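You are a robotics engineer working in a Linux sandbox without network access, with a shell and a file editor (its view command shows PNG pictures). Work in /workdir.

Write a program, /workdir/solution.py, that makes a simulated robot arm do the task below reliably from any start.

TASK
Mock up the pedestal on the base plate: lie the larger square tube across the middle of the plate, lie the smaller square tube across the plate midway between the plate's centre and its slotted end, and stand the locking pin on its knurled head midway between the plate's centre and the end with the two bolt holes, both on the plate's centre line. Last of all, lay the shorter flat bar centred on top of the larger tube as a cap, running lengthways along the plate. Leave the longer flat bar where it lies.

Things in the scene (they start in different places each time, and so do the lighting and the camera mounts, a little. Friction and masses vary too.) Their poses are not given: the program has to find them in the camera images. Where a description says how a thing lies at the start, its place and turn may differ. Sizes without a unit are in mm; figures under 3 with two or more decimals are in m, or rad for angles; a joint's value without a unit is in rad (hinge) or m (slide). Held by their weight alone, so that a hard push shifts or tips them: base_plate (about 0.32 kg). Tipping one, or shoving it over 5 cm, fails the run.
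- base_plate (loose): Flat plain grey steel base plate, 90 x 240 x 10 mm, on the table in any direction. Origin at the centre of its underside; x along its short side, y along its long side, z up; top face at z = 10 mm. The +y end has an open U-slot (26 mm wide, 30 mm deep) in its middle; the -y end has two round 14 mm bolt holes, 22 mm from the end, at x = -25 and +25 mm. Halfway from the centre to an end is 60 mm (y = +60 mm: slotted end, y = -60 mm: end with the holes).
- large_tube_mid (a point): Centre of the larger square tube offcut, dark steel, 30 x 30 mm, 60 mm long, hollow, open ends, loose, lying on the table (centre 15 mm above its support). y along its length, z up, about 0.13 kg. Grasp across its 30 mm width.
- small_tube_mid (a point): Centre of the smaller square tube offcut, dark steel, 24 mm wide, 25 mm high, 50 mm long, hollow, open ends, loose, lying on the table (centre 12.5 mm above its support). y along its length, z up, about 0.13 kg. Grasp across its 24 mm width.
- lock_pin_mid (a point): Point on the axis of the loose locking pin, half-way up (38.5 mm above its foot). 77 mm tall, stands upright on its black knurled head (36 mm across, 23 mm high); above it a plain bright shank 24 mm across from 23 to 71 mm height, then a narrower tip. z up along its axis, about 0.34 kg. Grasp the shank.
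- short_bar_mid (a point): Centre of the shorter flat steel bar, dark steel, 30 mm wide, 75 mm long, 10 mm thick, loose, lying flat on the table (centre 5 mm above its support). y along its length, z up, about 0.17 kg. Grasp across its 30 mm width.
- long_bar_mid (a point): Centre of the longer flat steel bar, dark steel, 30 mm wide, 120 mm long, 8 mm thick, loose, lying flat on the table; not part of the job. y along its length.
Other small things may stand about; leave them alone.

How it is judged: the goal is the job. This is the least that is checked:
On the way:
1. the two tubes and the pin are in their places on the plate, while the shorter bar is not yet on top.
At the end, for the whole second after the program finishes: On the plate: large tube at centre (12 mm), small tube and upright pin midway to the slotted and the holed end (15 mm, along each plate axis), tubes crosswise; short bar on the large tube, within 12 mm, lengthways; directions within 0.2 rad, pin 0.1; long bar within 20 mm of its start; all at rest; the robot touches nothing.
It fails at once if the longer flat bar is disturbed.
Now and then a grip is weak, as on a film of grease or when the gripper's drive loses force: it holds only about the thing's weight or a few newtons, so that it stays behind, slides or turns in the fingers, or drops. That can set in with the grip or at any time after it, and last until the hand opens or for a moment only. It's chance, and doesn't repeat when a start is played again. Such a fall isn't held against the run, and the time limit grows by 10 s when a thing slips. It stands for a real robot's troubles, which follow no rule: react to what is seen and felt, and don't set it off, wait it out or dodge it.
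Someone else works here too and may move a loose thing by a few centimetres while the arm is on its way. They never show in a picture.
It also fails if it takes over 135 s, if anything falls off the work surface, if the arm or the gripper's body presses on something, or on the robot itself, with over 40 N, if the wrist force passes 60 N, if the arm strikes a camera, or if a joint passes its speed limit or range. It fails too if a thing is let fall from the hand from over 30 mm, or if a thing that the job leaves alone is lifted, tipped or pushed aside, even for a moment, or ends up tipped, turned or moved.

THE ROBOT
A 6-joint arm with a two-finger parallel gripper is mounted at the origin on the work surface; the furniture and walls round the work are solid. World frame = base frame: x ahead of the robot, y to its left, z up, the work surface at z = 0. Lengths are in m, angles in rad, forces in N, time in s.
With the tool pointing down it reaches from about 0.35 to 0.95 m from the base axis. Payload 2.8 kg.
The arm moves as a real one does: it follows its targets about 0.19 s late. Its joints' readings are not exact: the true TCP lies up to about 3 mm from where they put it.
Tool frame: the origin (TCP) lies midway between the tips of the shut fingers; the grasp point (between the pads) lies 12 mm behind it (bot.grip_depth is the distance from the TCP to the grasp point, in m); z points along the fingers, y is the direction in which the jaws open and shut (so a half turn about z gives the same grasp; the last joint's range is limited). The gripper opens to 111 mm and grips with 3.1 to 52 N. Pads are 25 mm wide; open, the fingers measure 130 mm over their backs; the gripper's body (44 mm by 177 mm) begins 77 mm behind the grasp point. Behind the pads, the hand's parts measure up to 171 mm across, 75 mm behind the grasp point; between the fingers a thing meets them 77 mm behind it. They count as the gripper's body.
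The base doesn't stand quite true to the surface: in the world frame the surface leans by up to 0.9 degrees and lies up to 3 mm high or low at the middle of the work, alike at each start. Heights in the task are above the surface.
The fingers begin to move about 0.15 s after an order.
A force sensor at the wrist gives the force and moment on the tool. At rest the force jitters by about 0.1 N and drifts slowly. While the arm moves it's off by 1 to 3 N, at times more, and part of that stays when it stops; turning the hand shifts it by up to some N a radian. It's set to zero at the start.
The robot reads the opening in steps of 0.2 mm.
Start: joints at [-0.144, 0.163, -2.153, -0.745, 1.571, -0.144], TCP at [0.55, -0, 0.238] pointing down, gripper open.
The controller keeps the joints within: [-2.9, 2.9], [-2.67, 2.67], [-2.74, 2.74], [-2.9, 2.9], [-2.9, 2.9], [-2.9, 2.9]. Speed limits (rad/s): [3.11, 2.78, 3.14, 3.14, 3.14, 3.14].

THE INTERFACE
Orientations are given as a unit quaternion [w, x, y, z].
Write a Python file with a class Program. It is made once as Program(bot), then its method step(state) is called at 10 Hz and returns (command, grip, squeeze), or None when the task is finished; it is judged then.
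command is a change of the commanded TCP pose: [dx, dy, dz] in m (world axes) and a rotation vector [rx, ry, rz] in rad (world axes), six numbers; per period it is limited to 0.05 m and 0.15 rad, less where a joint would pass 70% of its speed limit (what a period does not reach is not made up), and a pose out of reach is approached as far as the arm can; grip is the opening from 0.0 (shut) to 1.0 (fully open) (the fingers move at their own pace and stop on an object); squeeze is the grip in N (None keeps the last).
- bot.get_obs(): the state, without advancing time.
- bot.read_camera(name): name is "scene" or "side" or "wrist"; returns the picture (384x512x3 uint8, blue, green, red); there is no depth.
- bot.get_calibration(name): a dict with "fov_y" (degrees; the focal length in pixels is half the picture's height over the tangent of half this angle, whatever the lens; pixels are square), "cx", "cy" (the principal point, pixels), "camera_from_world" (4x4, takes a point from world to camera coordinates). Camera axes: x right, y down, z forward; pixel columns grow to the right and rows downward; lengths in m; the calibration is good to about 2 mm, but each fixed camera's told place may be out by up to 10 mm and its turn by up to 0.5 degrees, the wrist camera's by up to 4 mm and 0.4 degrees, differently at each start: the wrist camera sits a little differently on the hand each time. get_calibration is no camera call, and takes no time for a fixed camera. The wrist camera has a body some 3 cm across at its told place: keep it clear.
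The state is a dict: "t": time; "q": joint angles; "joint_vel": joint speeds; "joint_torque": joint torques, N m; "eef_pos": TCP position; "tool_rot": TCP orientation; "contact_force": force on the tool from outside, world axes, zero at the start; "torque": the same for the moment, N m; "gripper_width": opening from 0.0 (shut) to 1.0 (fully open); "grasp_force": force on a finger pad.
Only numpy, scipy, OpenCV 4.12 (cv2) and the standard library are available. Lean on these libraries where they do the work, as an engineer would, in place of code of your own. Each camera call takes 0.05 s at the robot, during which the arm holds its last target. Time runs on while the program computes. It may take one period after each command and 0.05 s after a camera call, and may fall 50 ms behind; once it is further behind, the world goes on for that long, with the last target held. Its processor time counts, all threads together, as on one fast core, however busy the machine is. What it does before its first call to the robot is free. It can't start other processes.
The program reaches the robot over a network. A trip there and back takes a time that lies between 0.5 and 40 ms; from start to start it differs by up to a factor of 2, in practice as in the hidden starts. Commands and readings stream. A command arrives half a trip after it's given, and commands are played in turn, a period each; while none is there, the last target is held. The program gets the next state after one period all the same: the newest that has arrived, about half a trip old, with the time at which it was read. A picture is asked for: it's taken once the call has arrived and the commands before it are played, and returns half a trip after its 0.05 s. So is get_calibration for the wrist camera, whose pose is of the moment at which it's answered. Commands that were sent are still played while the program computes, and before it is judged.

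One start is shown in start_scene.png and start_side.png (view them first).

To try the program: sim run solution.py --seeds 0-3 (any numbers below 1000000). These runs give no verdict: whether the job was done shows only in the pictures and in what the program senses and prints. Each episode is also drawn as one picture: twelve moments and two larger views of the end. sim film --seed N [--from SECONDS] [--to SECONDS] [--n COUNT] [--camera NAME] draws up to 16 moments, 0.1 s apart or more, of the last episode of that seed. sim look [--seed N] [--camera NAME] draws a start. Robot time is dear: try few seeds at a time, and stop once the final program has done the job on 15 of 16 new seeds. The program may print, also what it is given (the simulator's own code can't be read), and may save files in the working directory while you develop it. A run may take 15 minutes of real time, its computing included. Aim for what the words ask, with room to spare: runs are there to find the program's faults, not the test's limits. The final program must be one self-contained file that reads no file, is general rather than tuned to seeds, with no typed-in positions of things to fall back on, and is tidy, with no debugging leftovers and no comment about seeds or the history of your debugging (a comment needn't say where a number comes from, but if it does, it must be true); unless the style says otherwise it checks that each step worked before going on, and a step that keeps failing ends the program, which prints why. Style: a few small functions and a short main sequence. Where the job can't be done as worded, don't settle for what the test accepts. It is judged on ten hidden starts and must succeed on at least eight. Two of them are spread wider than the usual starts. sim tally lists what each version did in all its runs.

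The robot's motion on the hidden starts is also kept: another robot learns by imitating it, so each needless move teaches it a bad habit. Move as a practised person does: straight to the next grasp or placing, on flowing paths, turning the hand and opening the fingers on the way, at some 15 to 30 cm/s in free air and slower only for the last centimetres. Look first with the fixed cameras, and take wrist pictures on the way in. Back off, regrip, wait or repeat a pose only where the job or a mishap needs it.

```bash
cd /workdir; ls -la; sim --help; nproc; python3 -V
```

View /workdir/start_scene.png

View /workdir/start_side.png

```text
total 604
drwxr-xr-x  3 agent agent   4096 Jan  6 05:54 .
drwxr-xr-x 23 root  root    4096 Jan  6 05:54 ..
drwxr-xr-x  2 agent agent   4096 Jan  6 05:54 pics
-rw-r--r--  1 agent agent 268279 Jan  1  1970 start_scene.png
-rw-r--r--  1 agent agent 333859 Jan  1  1970 start_side.png
usage: sim [-h] {run,look,film,tally} ...

positional arguments:
  {run,look,film,tally}

options:
  -h, --help            show this help message and exit
4
Python 3.13.15
```

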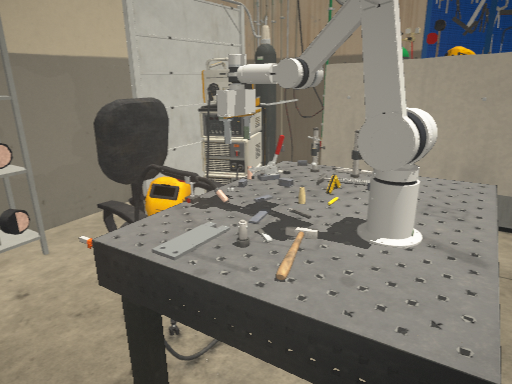

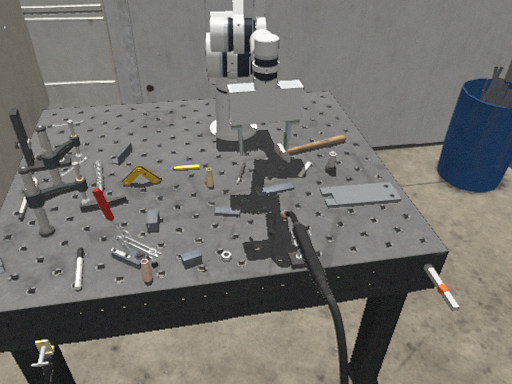

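```bash
cd /workdir; for c in run look film tally; do sim $c --help; done; ls pics; python3 -c "import matplotlib" ; pip list 2>/dev/null
```

```text
usage: sim run [-h] [--seeds SEEDS] [--film] program

positional arguments:
  program

options:
  -h, --help     show this help message and exit
  --seeds SEEDS
  --film
usage: sim look [-h] [--seed SEED] [--camera CAMERA]

options:
  -h, --help       show this help message and exit
  --seed SEED
  --camera CAMERA
usage: sim film [-h] [--seed SEED] [--from START] [--to STOP] [--n N]
                [--camera CAMERA]

options:
  -h, --help       show this help message and exit
  --seed SEED
  --from START
  --to STOP
  --n N
  --camera CAMERA
usage: sim tally [-h] [program]

positional arguments:
  program

options:
  -h, --help  show this help message and exit
Traceback (most recent call last):
  File "<string>", line 1, in <module>
    import matplotlib
ModuleNotFoundError: No module named 'matplotlib'
```

```bash
cd /workdir; mkdir -p data; cat > probe.py <<'E'
import numpy as np, cv2, pickle, os, time
class Program:
    def __init__(s, bot):
        s.bot=bot
        d={}
        for n in ("scene","side","wrist"):
            d[n]=(bot.read_camera(n),bot.get_calibration(n))
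        d['obs']=bot.get_obs()
        k=len(os.listdir('/workdir/data'))
        pickle.dump(d,open(f'/workdir/data/p{k}.pkl','wb'))
        np.set_printoptions(precision=4,suppress=True)
        if k==0:
            print({n:d[n][1] for n in ("scene","side","wrist")}, d['obs'], bot.grip_depth, dir(bot))
    def step(s,st): return None
E
time sim run probe.py --seeds 0; ls data pics; time sim look --seed 1; sim look --seed 1 --camera wrist; ls . pics
```

```text
seed 0: ran (1.61 s)
  peaks (forces smoothed over 0.04 s; joint_speed as a share of its limit): {'wrist_N': 0.02, 'joint_speed': 0.0}
  printed:
    {'scene': {'fov_y': 56.18480714620214, 'cx': 252.90398708228219, 'cy': 189.48347627518322, 'camera_from_world': array([[-0.8455, -0.5332, -0.0285,  0.3782],
           [-0.1392,  0.2715, -0.9523,  0.1053],
           [ 0.5155, -0.8012, -0.3038,  1.0722],
           [ 0.    ,  0.    ,  0.    ,  1.    ]])}, 'side': {'fov_y': 47.93271763347359, 'cx': 257.8186624737222, 'cy': 186.2275868843949, 'camera_from_world': array([[ 0.2194,  0.9755, -0.0125, -0.1048],
           [ 0.5849, -0.1418, -0.7986, -0.2197],
           [-0.7808,  0.1679, -0.6018,  1.7006],
           [ 0.    ,  0.    ,  0.    ,  1.    ]])}, 'wrist': {'fov_y': 55.316573705821554, 'cx': 255.70987063870783, 'cy': 193.21785691139993, 'camera_from_world': array([[ 0.    , -1.    , -0.001 , -0.019 ],
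           [-0.9705, -0.0003,  0.2411,  0.5014],
           [-0.2411,  0.001 , -0.9705,  0.5369],
           [ 0.    ,  0.    ,  0.    ,  1.    ]])}} {'t': 0.2917, 'q': array([-0.1444,  0.1631, -2.1538, -0.7445,  1.5708, -0.1443]), 'joint_vel': array([ 0.0041,  0.0003, -0.0018, -0.0009, -0.0004,  0.    ]), 'joint_torque': array([  0.0657, -23.0058,  16.5641,  -4.3607,   0.0034,   0.0039]), 'eef_pos': array([0.5496, 0.    , 0.2379]), 'tool_rot': array([-0.0001,  1.    , -0.    , -0.0008]), 'contact_force': array([ 0.1696, -0.2555, -0.1317]), 'torque': array([ 0.0015, -0.0057, -0.0024]), 'grasp_force': 0.0, 'gripper_width': 0.9998377793799567} 0.0115 ['PlanningError', '__class__', '__delattr__', '__dict__', '__dir__', '__doc__', '__eq__', '__format__', '__ge__', '__getattribute__', '__getstate__', '__gt__', '__hash__', '__init__', '__init_subclass__', '__le__', '__lt__', '__module__', '__ne__', '__new__', '__reduce__', '__reduce_ex__', '__repr__', '__setattr__', '__sizeof__', '__str__', '__subclasshook__', '__weakref__', 'get_calibration', 'get_obs', 'grip_depth', 'read_camera']
1 run
data:
p0.pkl

pics:
picture: /workdir/pics/look_1.png
picture: /workdir/pics/look_2.png
.:
data
pics
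probe.py
start_scene.png
start_side.png

pics:
look_1.png
look_2.png

real	0m4.505s
user	0m0.026s
sys	0m0.013s

real	0m1.990s
user	0m0.032s
sys	0m0.001s
```

View /workdir/pics/look_1.png

View /workdir/pics/look_2.png

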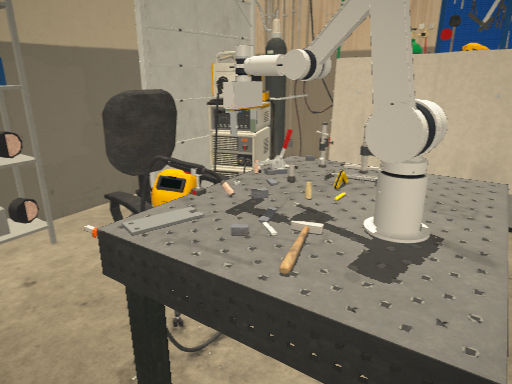

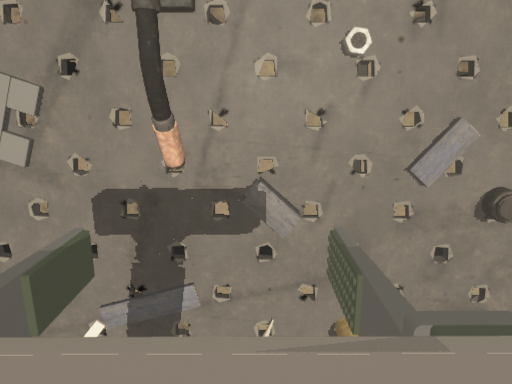

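```bash
cd /workdir; sed -i "s/k=len(os.listdir('\/workdir\/data'))/k=time.time_ns()/" probe.py; time sim run probe.py --seeds 1-11 | tail -5; ls -la data
cat > v.py <<'E'
import pickle,glob,cv2,numpy as np
fs=sorted(glob.glob('data/p*.pkl'))
D=[pickle.load(open(f,'rb')) for f in fs]
for n in ('side','scene','wrist'):
    im=[d[n][0] for d in D]
    cv2.imwrite(f'pics/all_{n}.png',np.vstack([np.hstack(im[i:i+3]) for i in range(0,12,3)]))
for d in D:
    print([np.round(np.linalg.inv(d[n][1]['camera_from_world'])[:3,3],3).tolist()+[round(d[n][1]['fov_y'],2)] for n in ('side','scene','wrist')])
E
python3 v.py
```

```text
seed 10: ran (1.56 s)
  peaks (forces smoothed over 0.04 s; joint_speed as a share of its limit): {'wrist_N': 0.02, 'joint_speed': 0.0}
seed 11: ran (1.57 s)
  peaks (forces smoothed over 0.04 s; joint_speed as a share of its limit): {'wrist_N': 0.02, 'joint_speed': 0.0}
11 run
total 20792
drwxr-xr-x 2 agent agent    4096 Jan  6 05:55 .
drwxr-xr-x 4 agent agent    4096 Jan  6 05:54 ..
-rw-r--r-- 1 agent agent 1771036 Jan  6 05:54 p0.pkl
-rw-r--r-- 1 agent agent 1771036 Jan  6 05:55 p1799214901083985147.pkl
-rw-r--r-- 1 agent agent 1771036 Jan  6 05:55 p1799214901492730576.pkl
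-rw-r--r-- 1 agent agent 1771036 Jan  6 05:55 p1799214901525956711.pkl
-rw-r--r-- 1 agent agent 1771036 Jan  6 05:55 p1799214902332907227.pkl
-rw-r--r-- 1 agent agent 1771036 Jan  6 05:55 p1799214905330981089.pkl
-rw-r--r-- 1 agent agent 1771036 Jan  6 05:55 p1799214906440557521.pkl
-rw-r--r-- 1 agent agent 1771036 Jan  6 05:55 p1799214906586354059.pkl
-rw-r--r-- 1 agent agent 1771036 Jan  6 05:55 p1799214907033564929.pkl
-rw-r--r-- 1 agent agent 1771036 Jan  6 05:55 p1799214909256496911.pkl
-rw-r--r-- 1 agent agent 1771036 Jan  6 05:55 p1799214909529161806.pkl
-rw-r--r-- 1 agent agent 1771036 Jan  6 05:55 p1799214909970988806.pkl
[[1.479, -0.214, 0.847, 47.93], [-0.218, 1.032, 0.437, 56.18], [0.616, -0.019, 0.4, 55.32]]
[[1.497, -0.21, 0.87, 47.93], [-0.2, 1.052, 0.436, 56.18], [0.616, -0.019, 0.4, 55.32]]
[[1.479, -0.213, 0.863, 47.93], [-0.213, 1.048, 0.446, 56.18], [0.616, -0.019, 0.4, 55.32]]
[[1.503, -0.212, 0.866, 47.93], [-0.224, 1.035, 0.441, 56.18], [0.616, -0.019, 0.4, 55.32]]
[[1.486, -0.21, 0.871, 47.93], [-0.207, 1.057, 0.461, 56.18], [0.616, -0.019, 0.4, 55.32]]
[[1.506, -0.22, 0.859, 47.93], [-0.21, 1.062, 0.436, 56.18], [0.616, -0.019, 0.4, 55.32]]
[[1.48, -0.216, 0.874, 47.93], [-0.2, 1.063, 0.462, 56.18], [0.616, -0.019, 0.4, 55.32]]
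[[1.48, -0.231, 0.843, 47.93], [-0.233, 1.042, 0.431, 56.18], [0.616, -0.019, 0.4, 55.32]]
[[1.507, -0.209, 0.867, 47.93], [-0.231, 1.054, 0.454, 56.18], [0.616, -0.019, 0.4, 55.32]]
[[1.497, -0.233, 0.852, 47.93], [-0.224, 1.067, 0.435, 56.18], [0.616, -0.019, 0.4, 55.32]]
[[1.494, -0.191, 0.849, 47.93], [-0.232, 1.057, 0.434, 56.18], [0.616, -0.019, 0.4, 55.32]]
[[1.486, -0.217, 0.856, 47.93], [-0.232, 1.057, 0.455, 56.18], [0.616, -0.019, 0.4, 55.32]]

real	0m12.579s
user	0m0.023s
sys	0m0.012s
```

View /workdir/pics/all_side.png

View /workdir/pics/all_wrist.png

View /workdir/pics/all_scene.png

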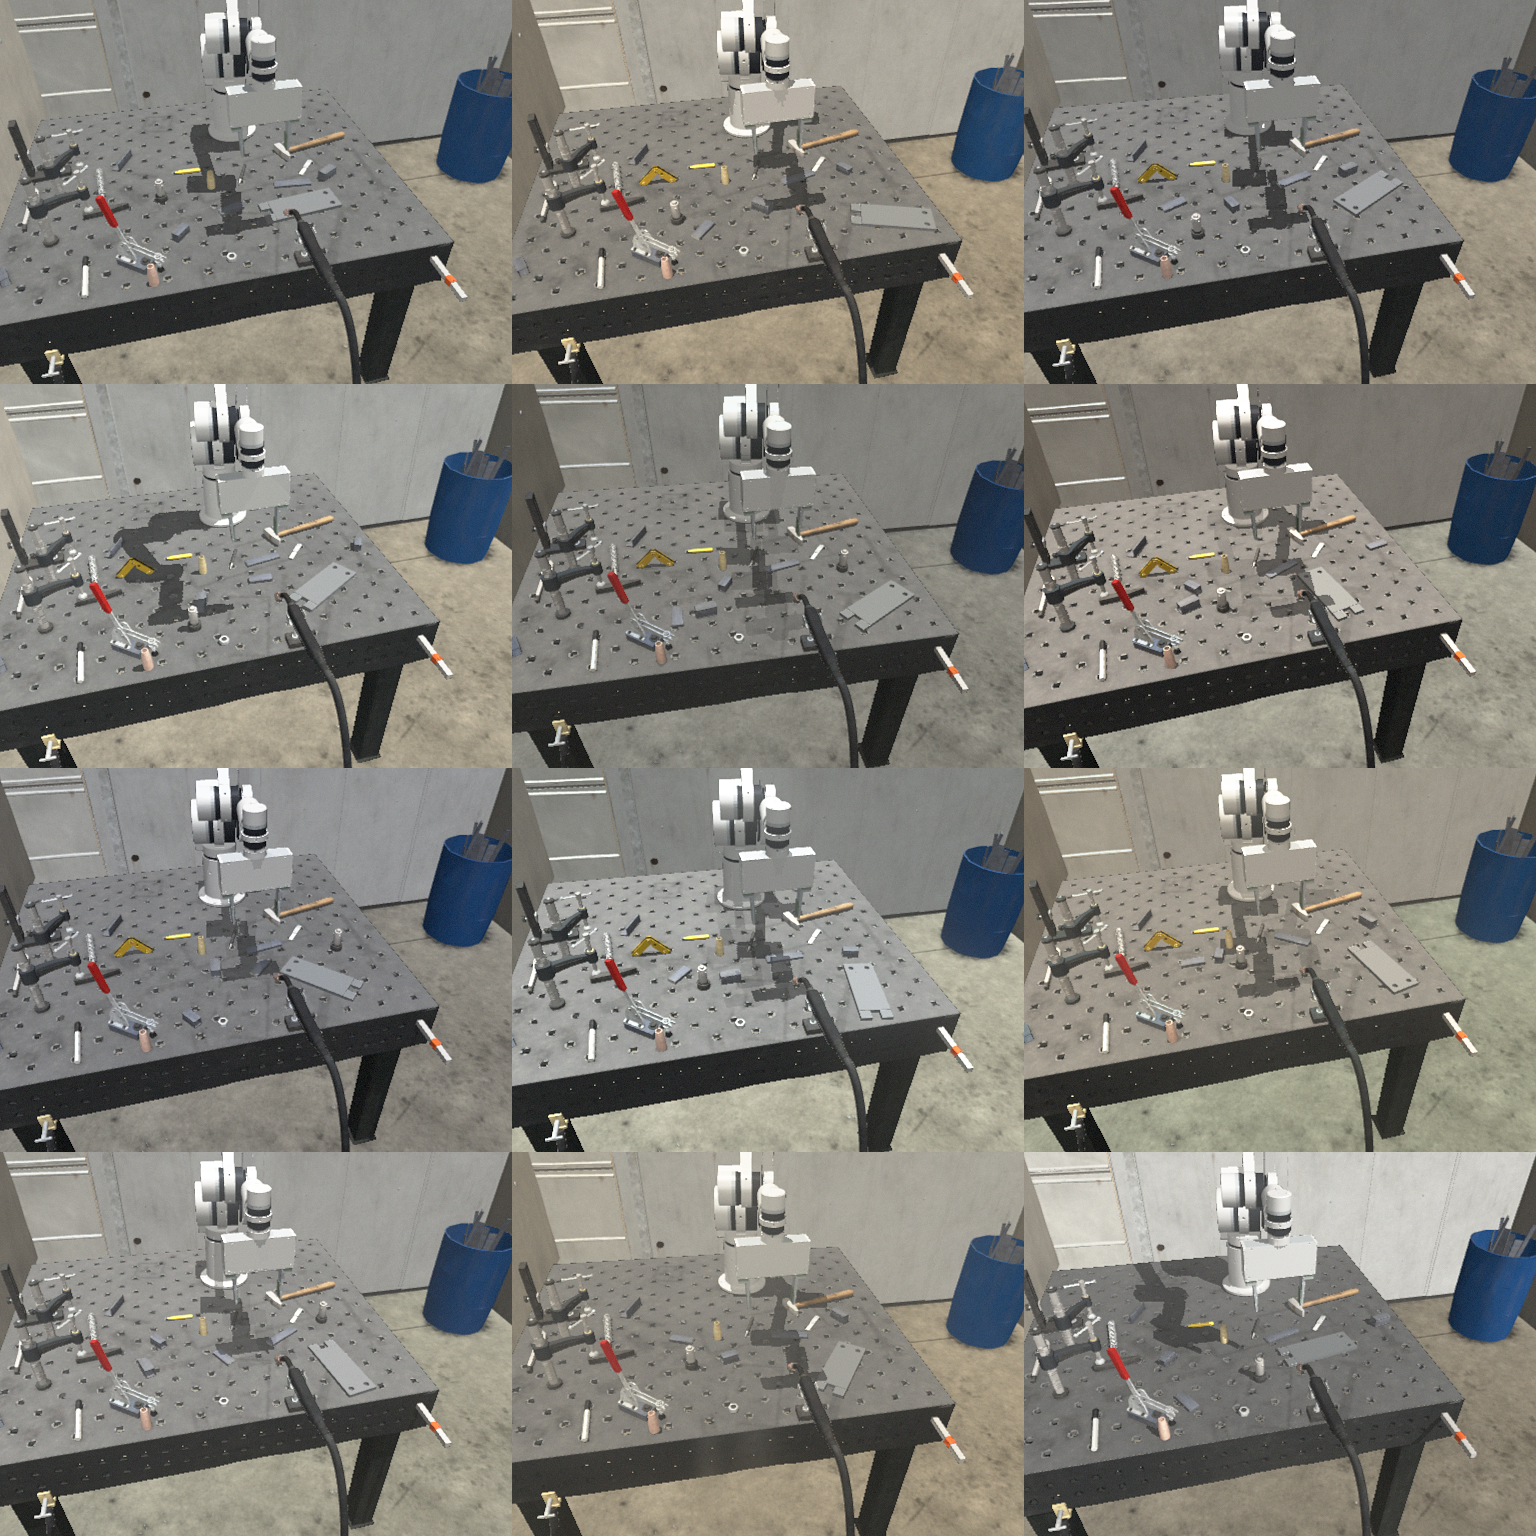

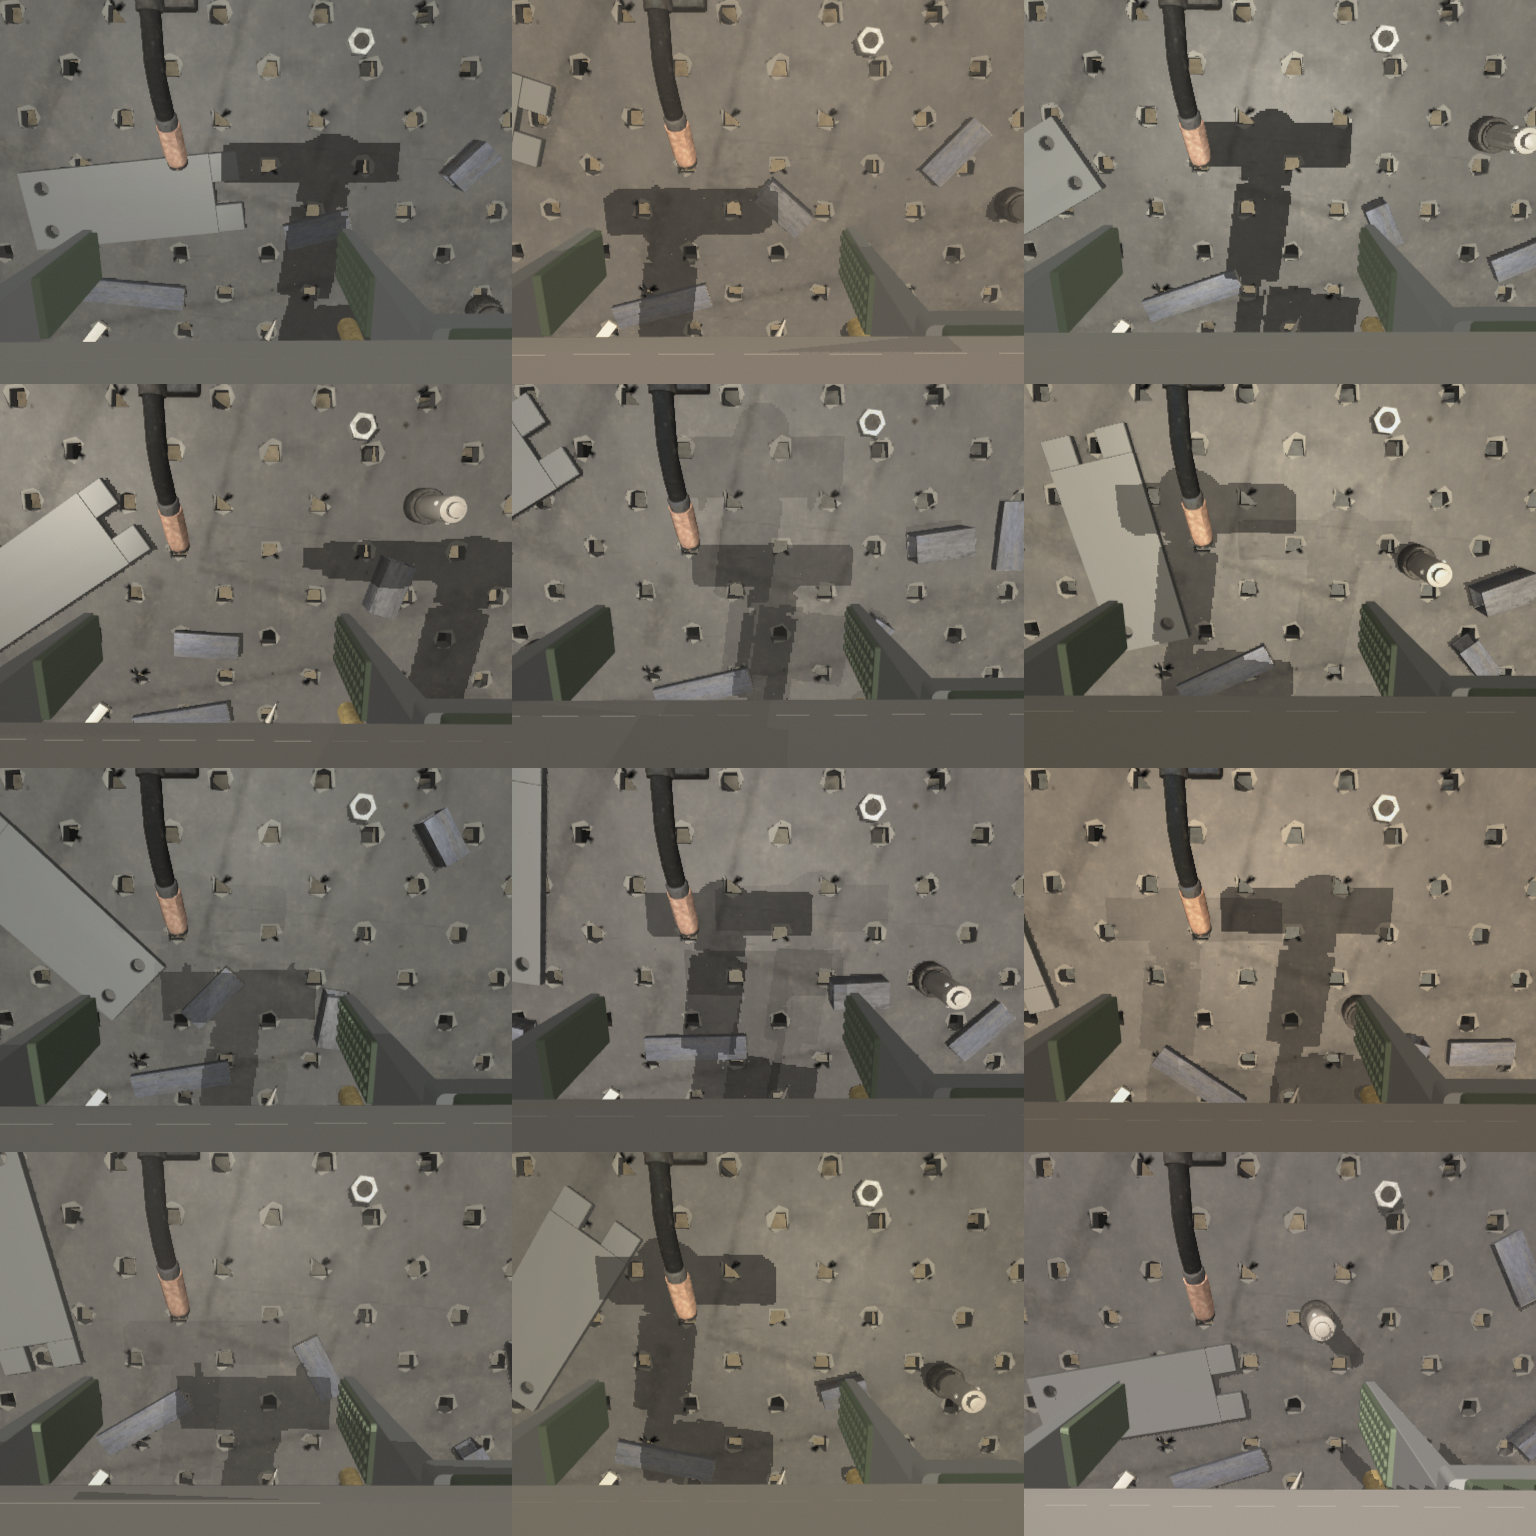

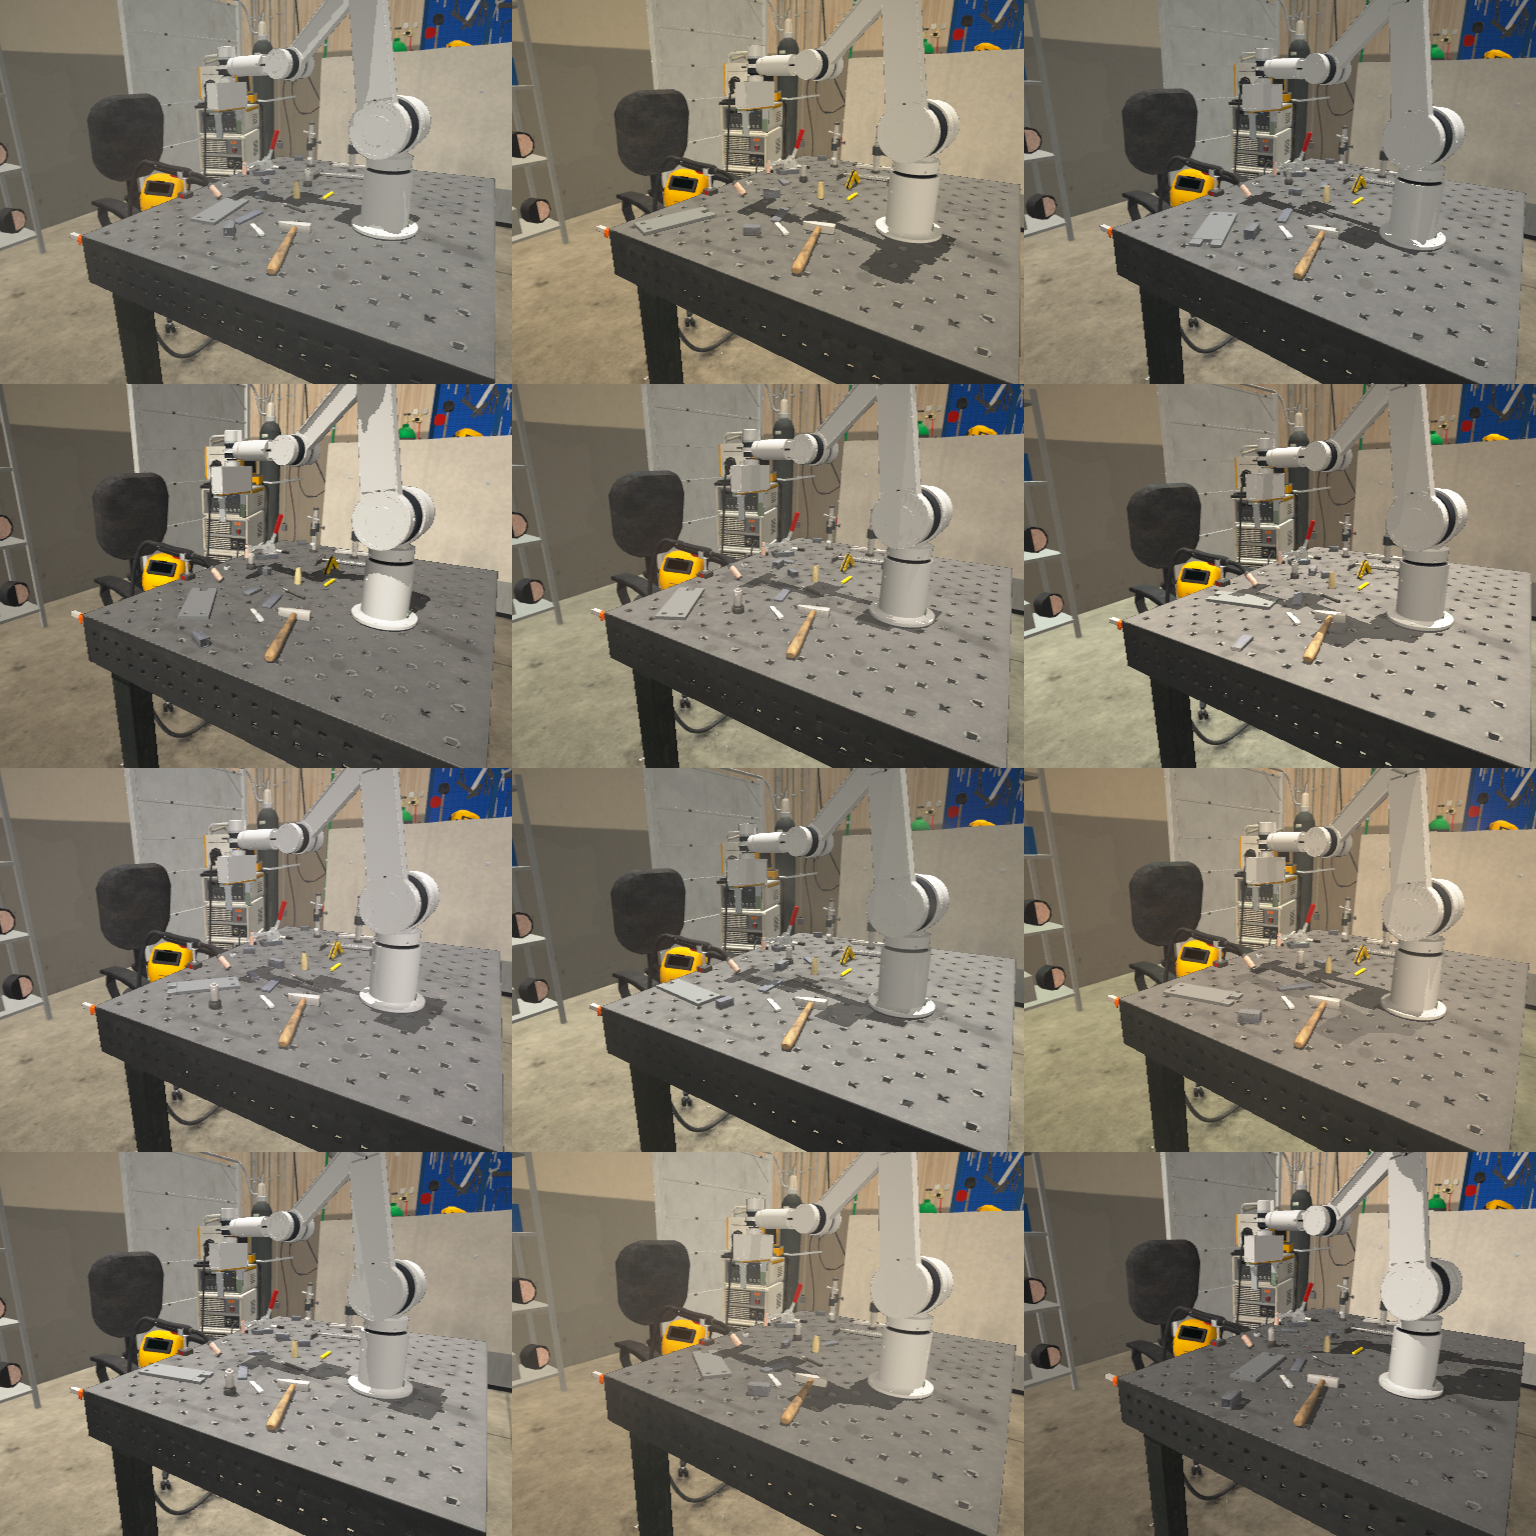

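```bash
cd /workdir; cat > common.py <<'E'
import pickle,glob,cv2,numpy as np
np.set_printoptions(precision=4,suppress=True,linewidth=160)
fs=sorted(glob.glob('data/p*.pkl'))
D=[pickle.load(open(f,'rb')) for f in fs]
def K(c):
    f=192/np.tan(np.radians(c['fov_y'])/2); return np.array([[f,0,c['cx']],[0,f,c['cy']],[0,0,1]])
def P(c): return K(c)@np.array(c['camera_from_world'])[:3]
def rect(im,c,z=0,res=.0015,x0=.15,x1=.95,y0=-.6,y1=.7):
    # col=y, row=x
    A=np.array([[0,res,x0],[res,0,y0],[0,0,z],[0,0,1]])
    return cv2.warpPerspective(im,P(c)@A,(int((y1-y0)/res),int((x1-x0)/res)),flags=cv2.INTER_CUBIC|cv2.WARP_INVERSE_MAP)
def blue(im):
    l=np.log(im.astype(np.float32)+2); b=l[...,0]-.5*l[...,1]-.5*l[...,2]
    return b
E
cat > v.py <<'E'
from common import *
o=[]
for d in D[:12]:
    r=rect(*d['side'],z=.01); b=blue(r); b-=np.median(b)
    o.append(np.hstack([r,cv2.cvtColor(np.clip(b*700+60,0,255).astype('u1'),8)]))
for k in range(4): cv2.imwrite(f'pics/r{k}.png',np.vstack(o[3*k:3*k+3]))
E
python3 v.py
```

View /workdir/pics/r0.png

View /workdir/pics/r3.png

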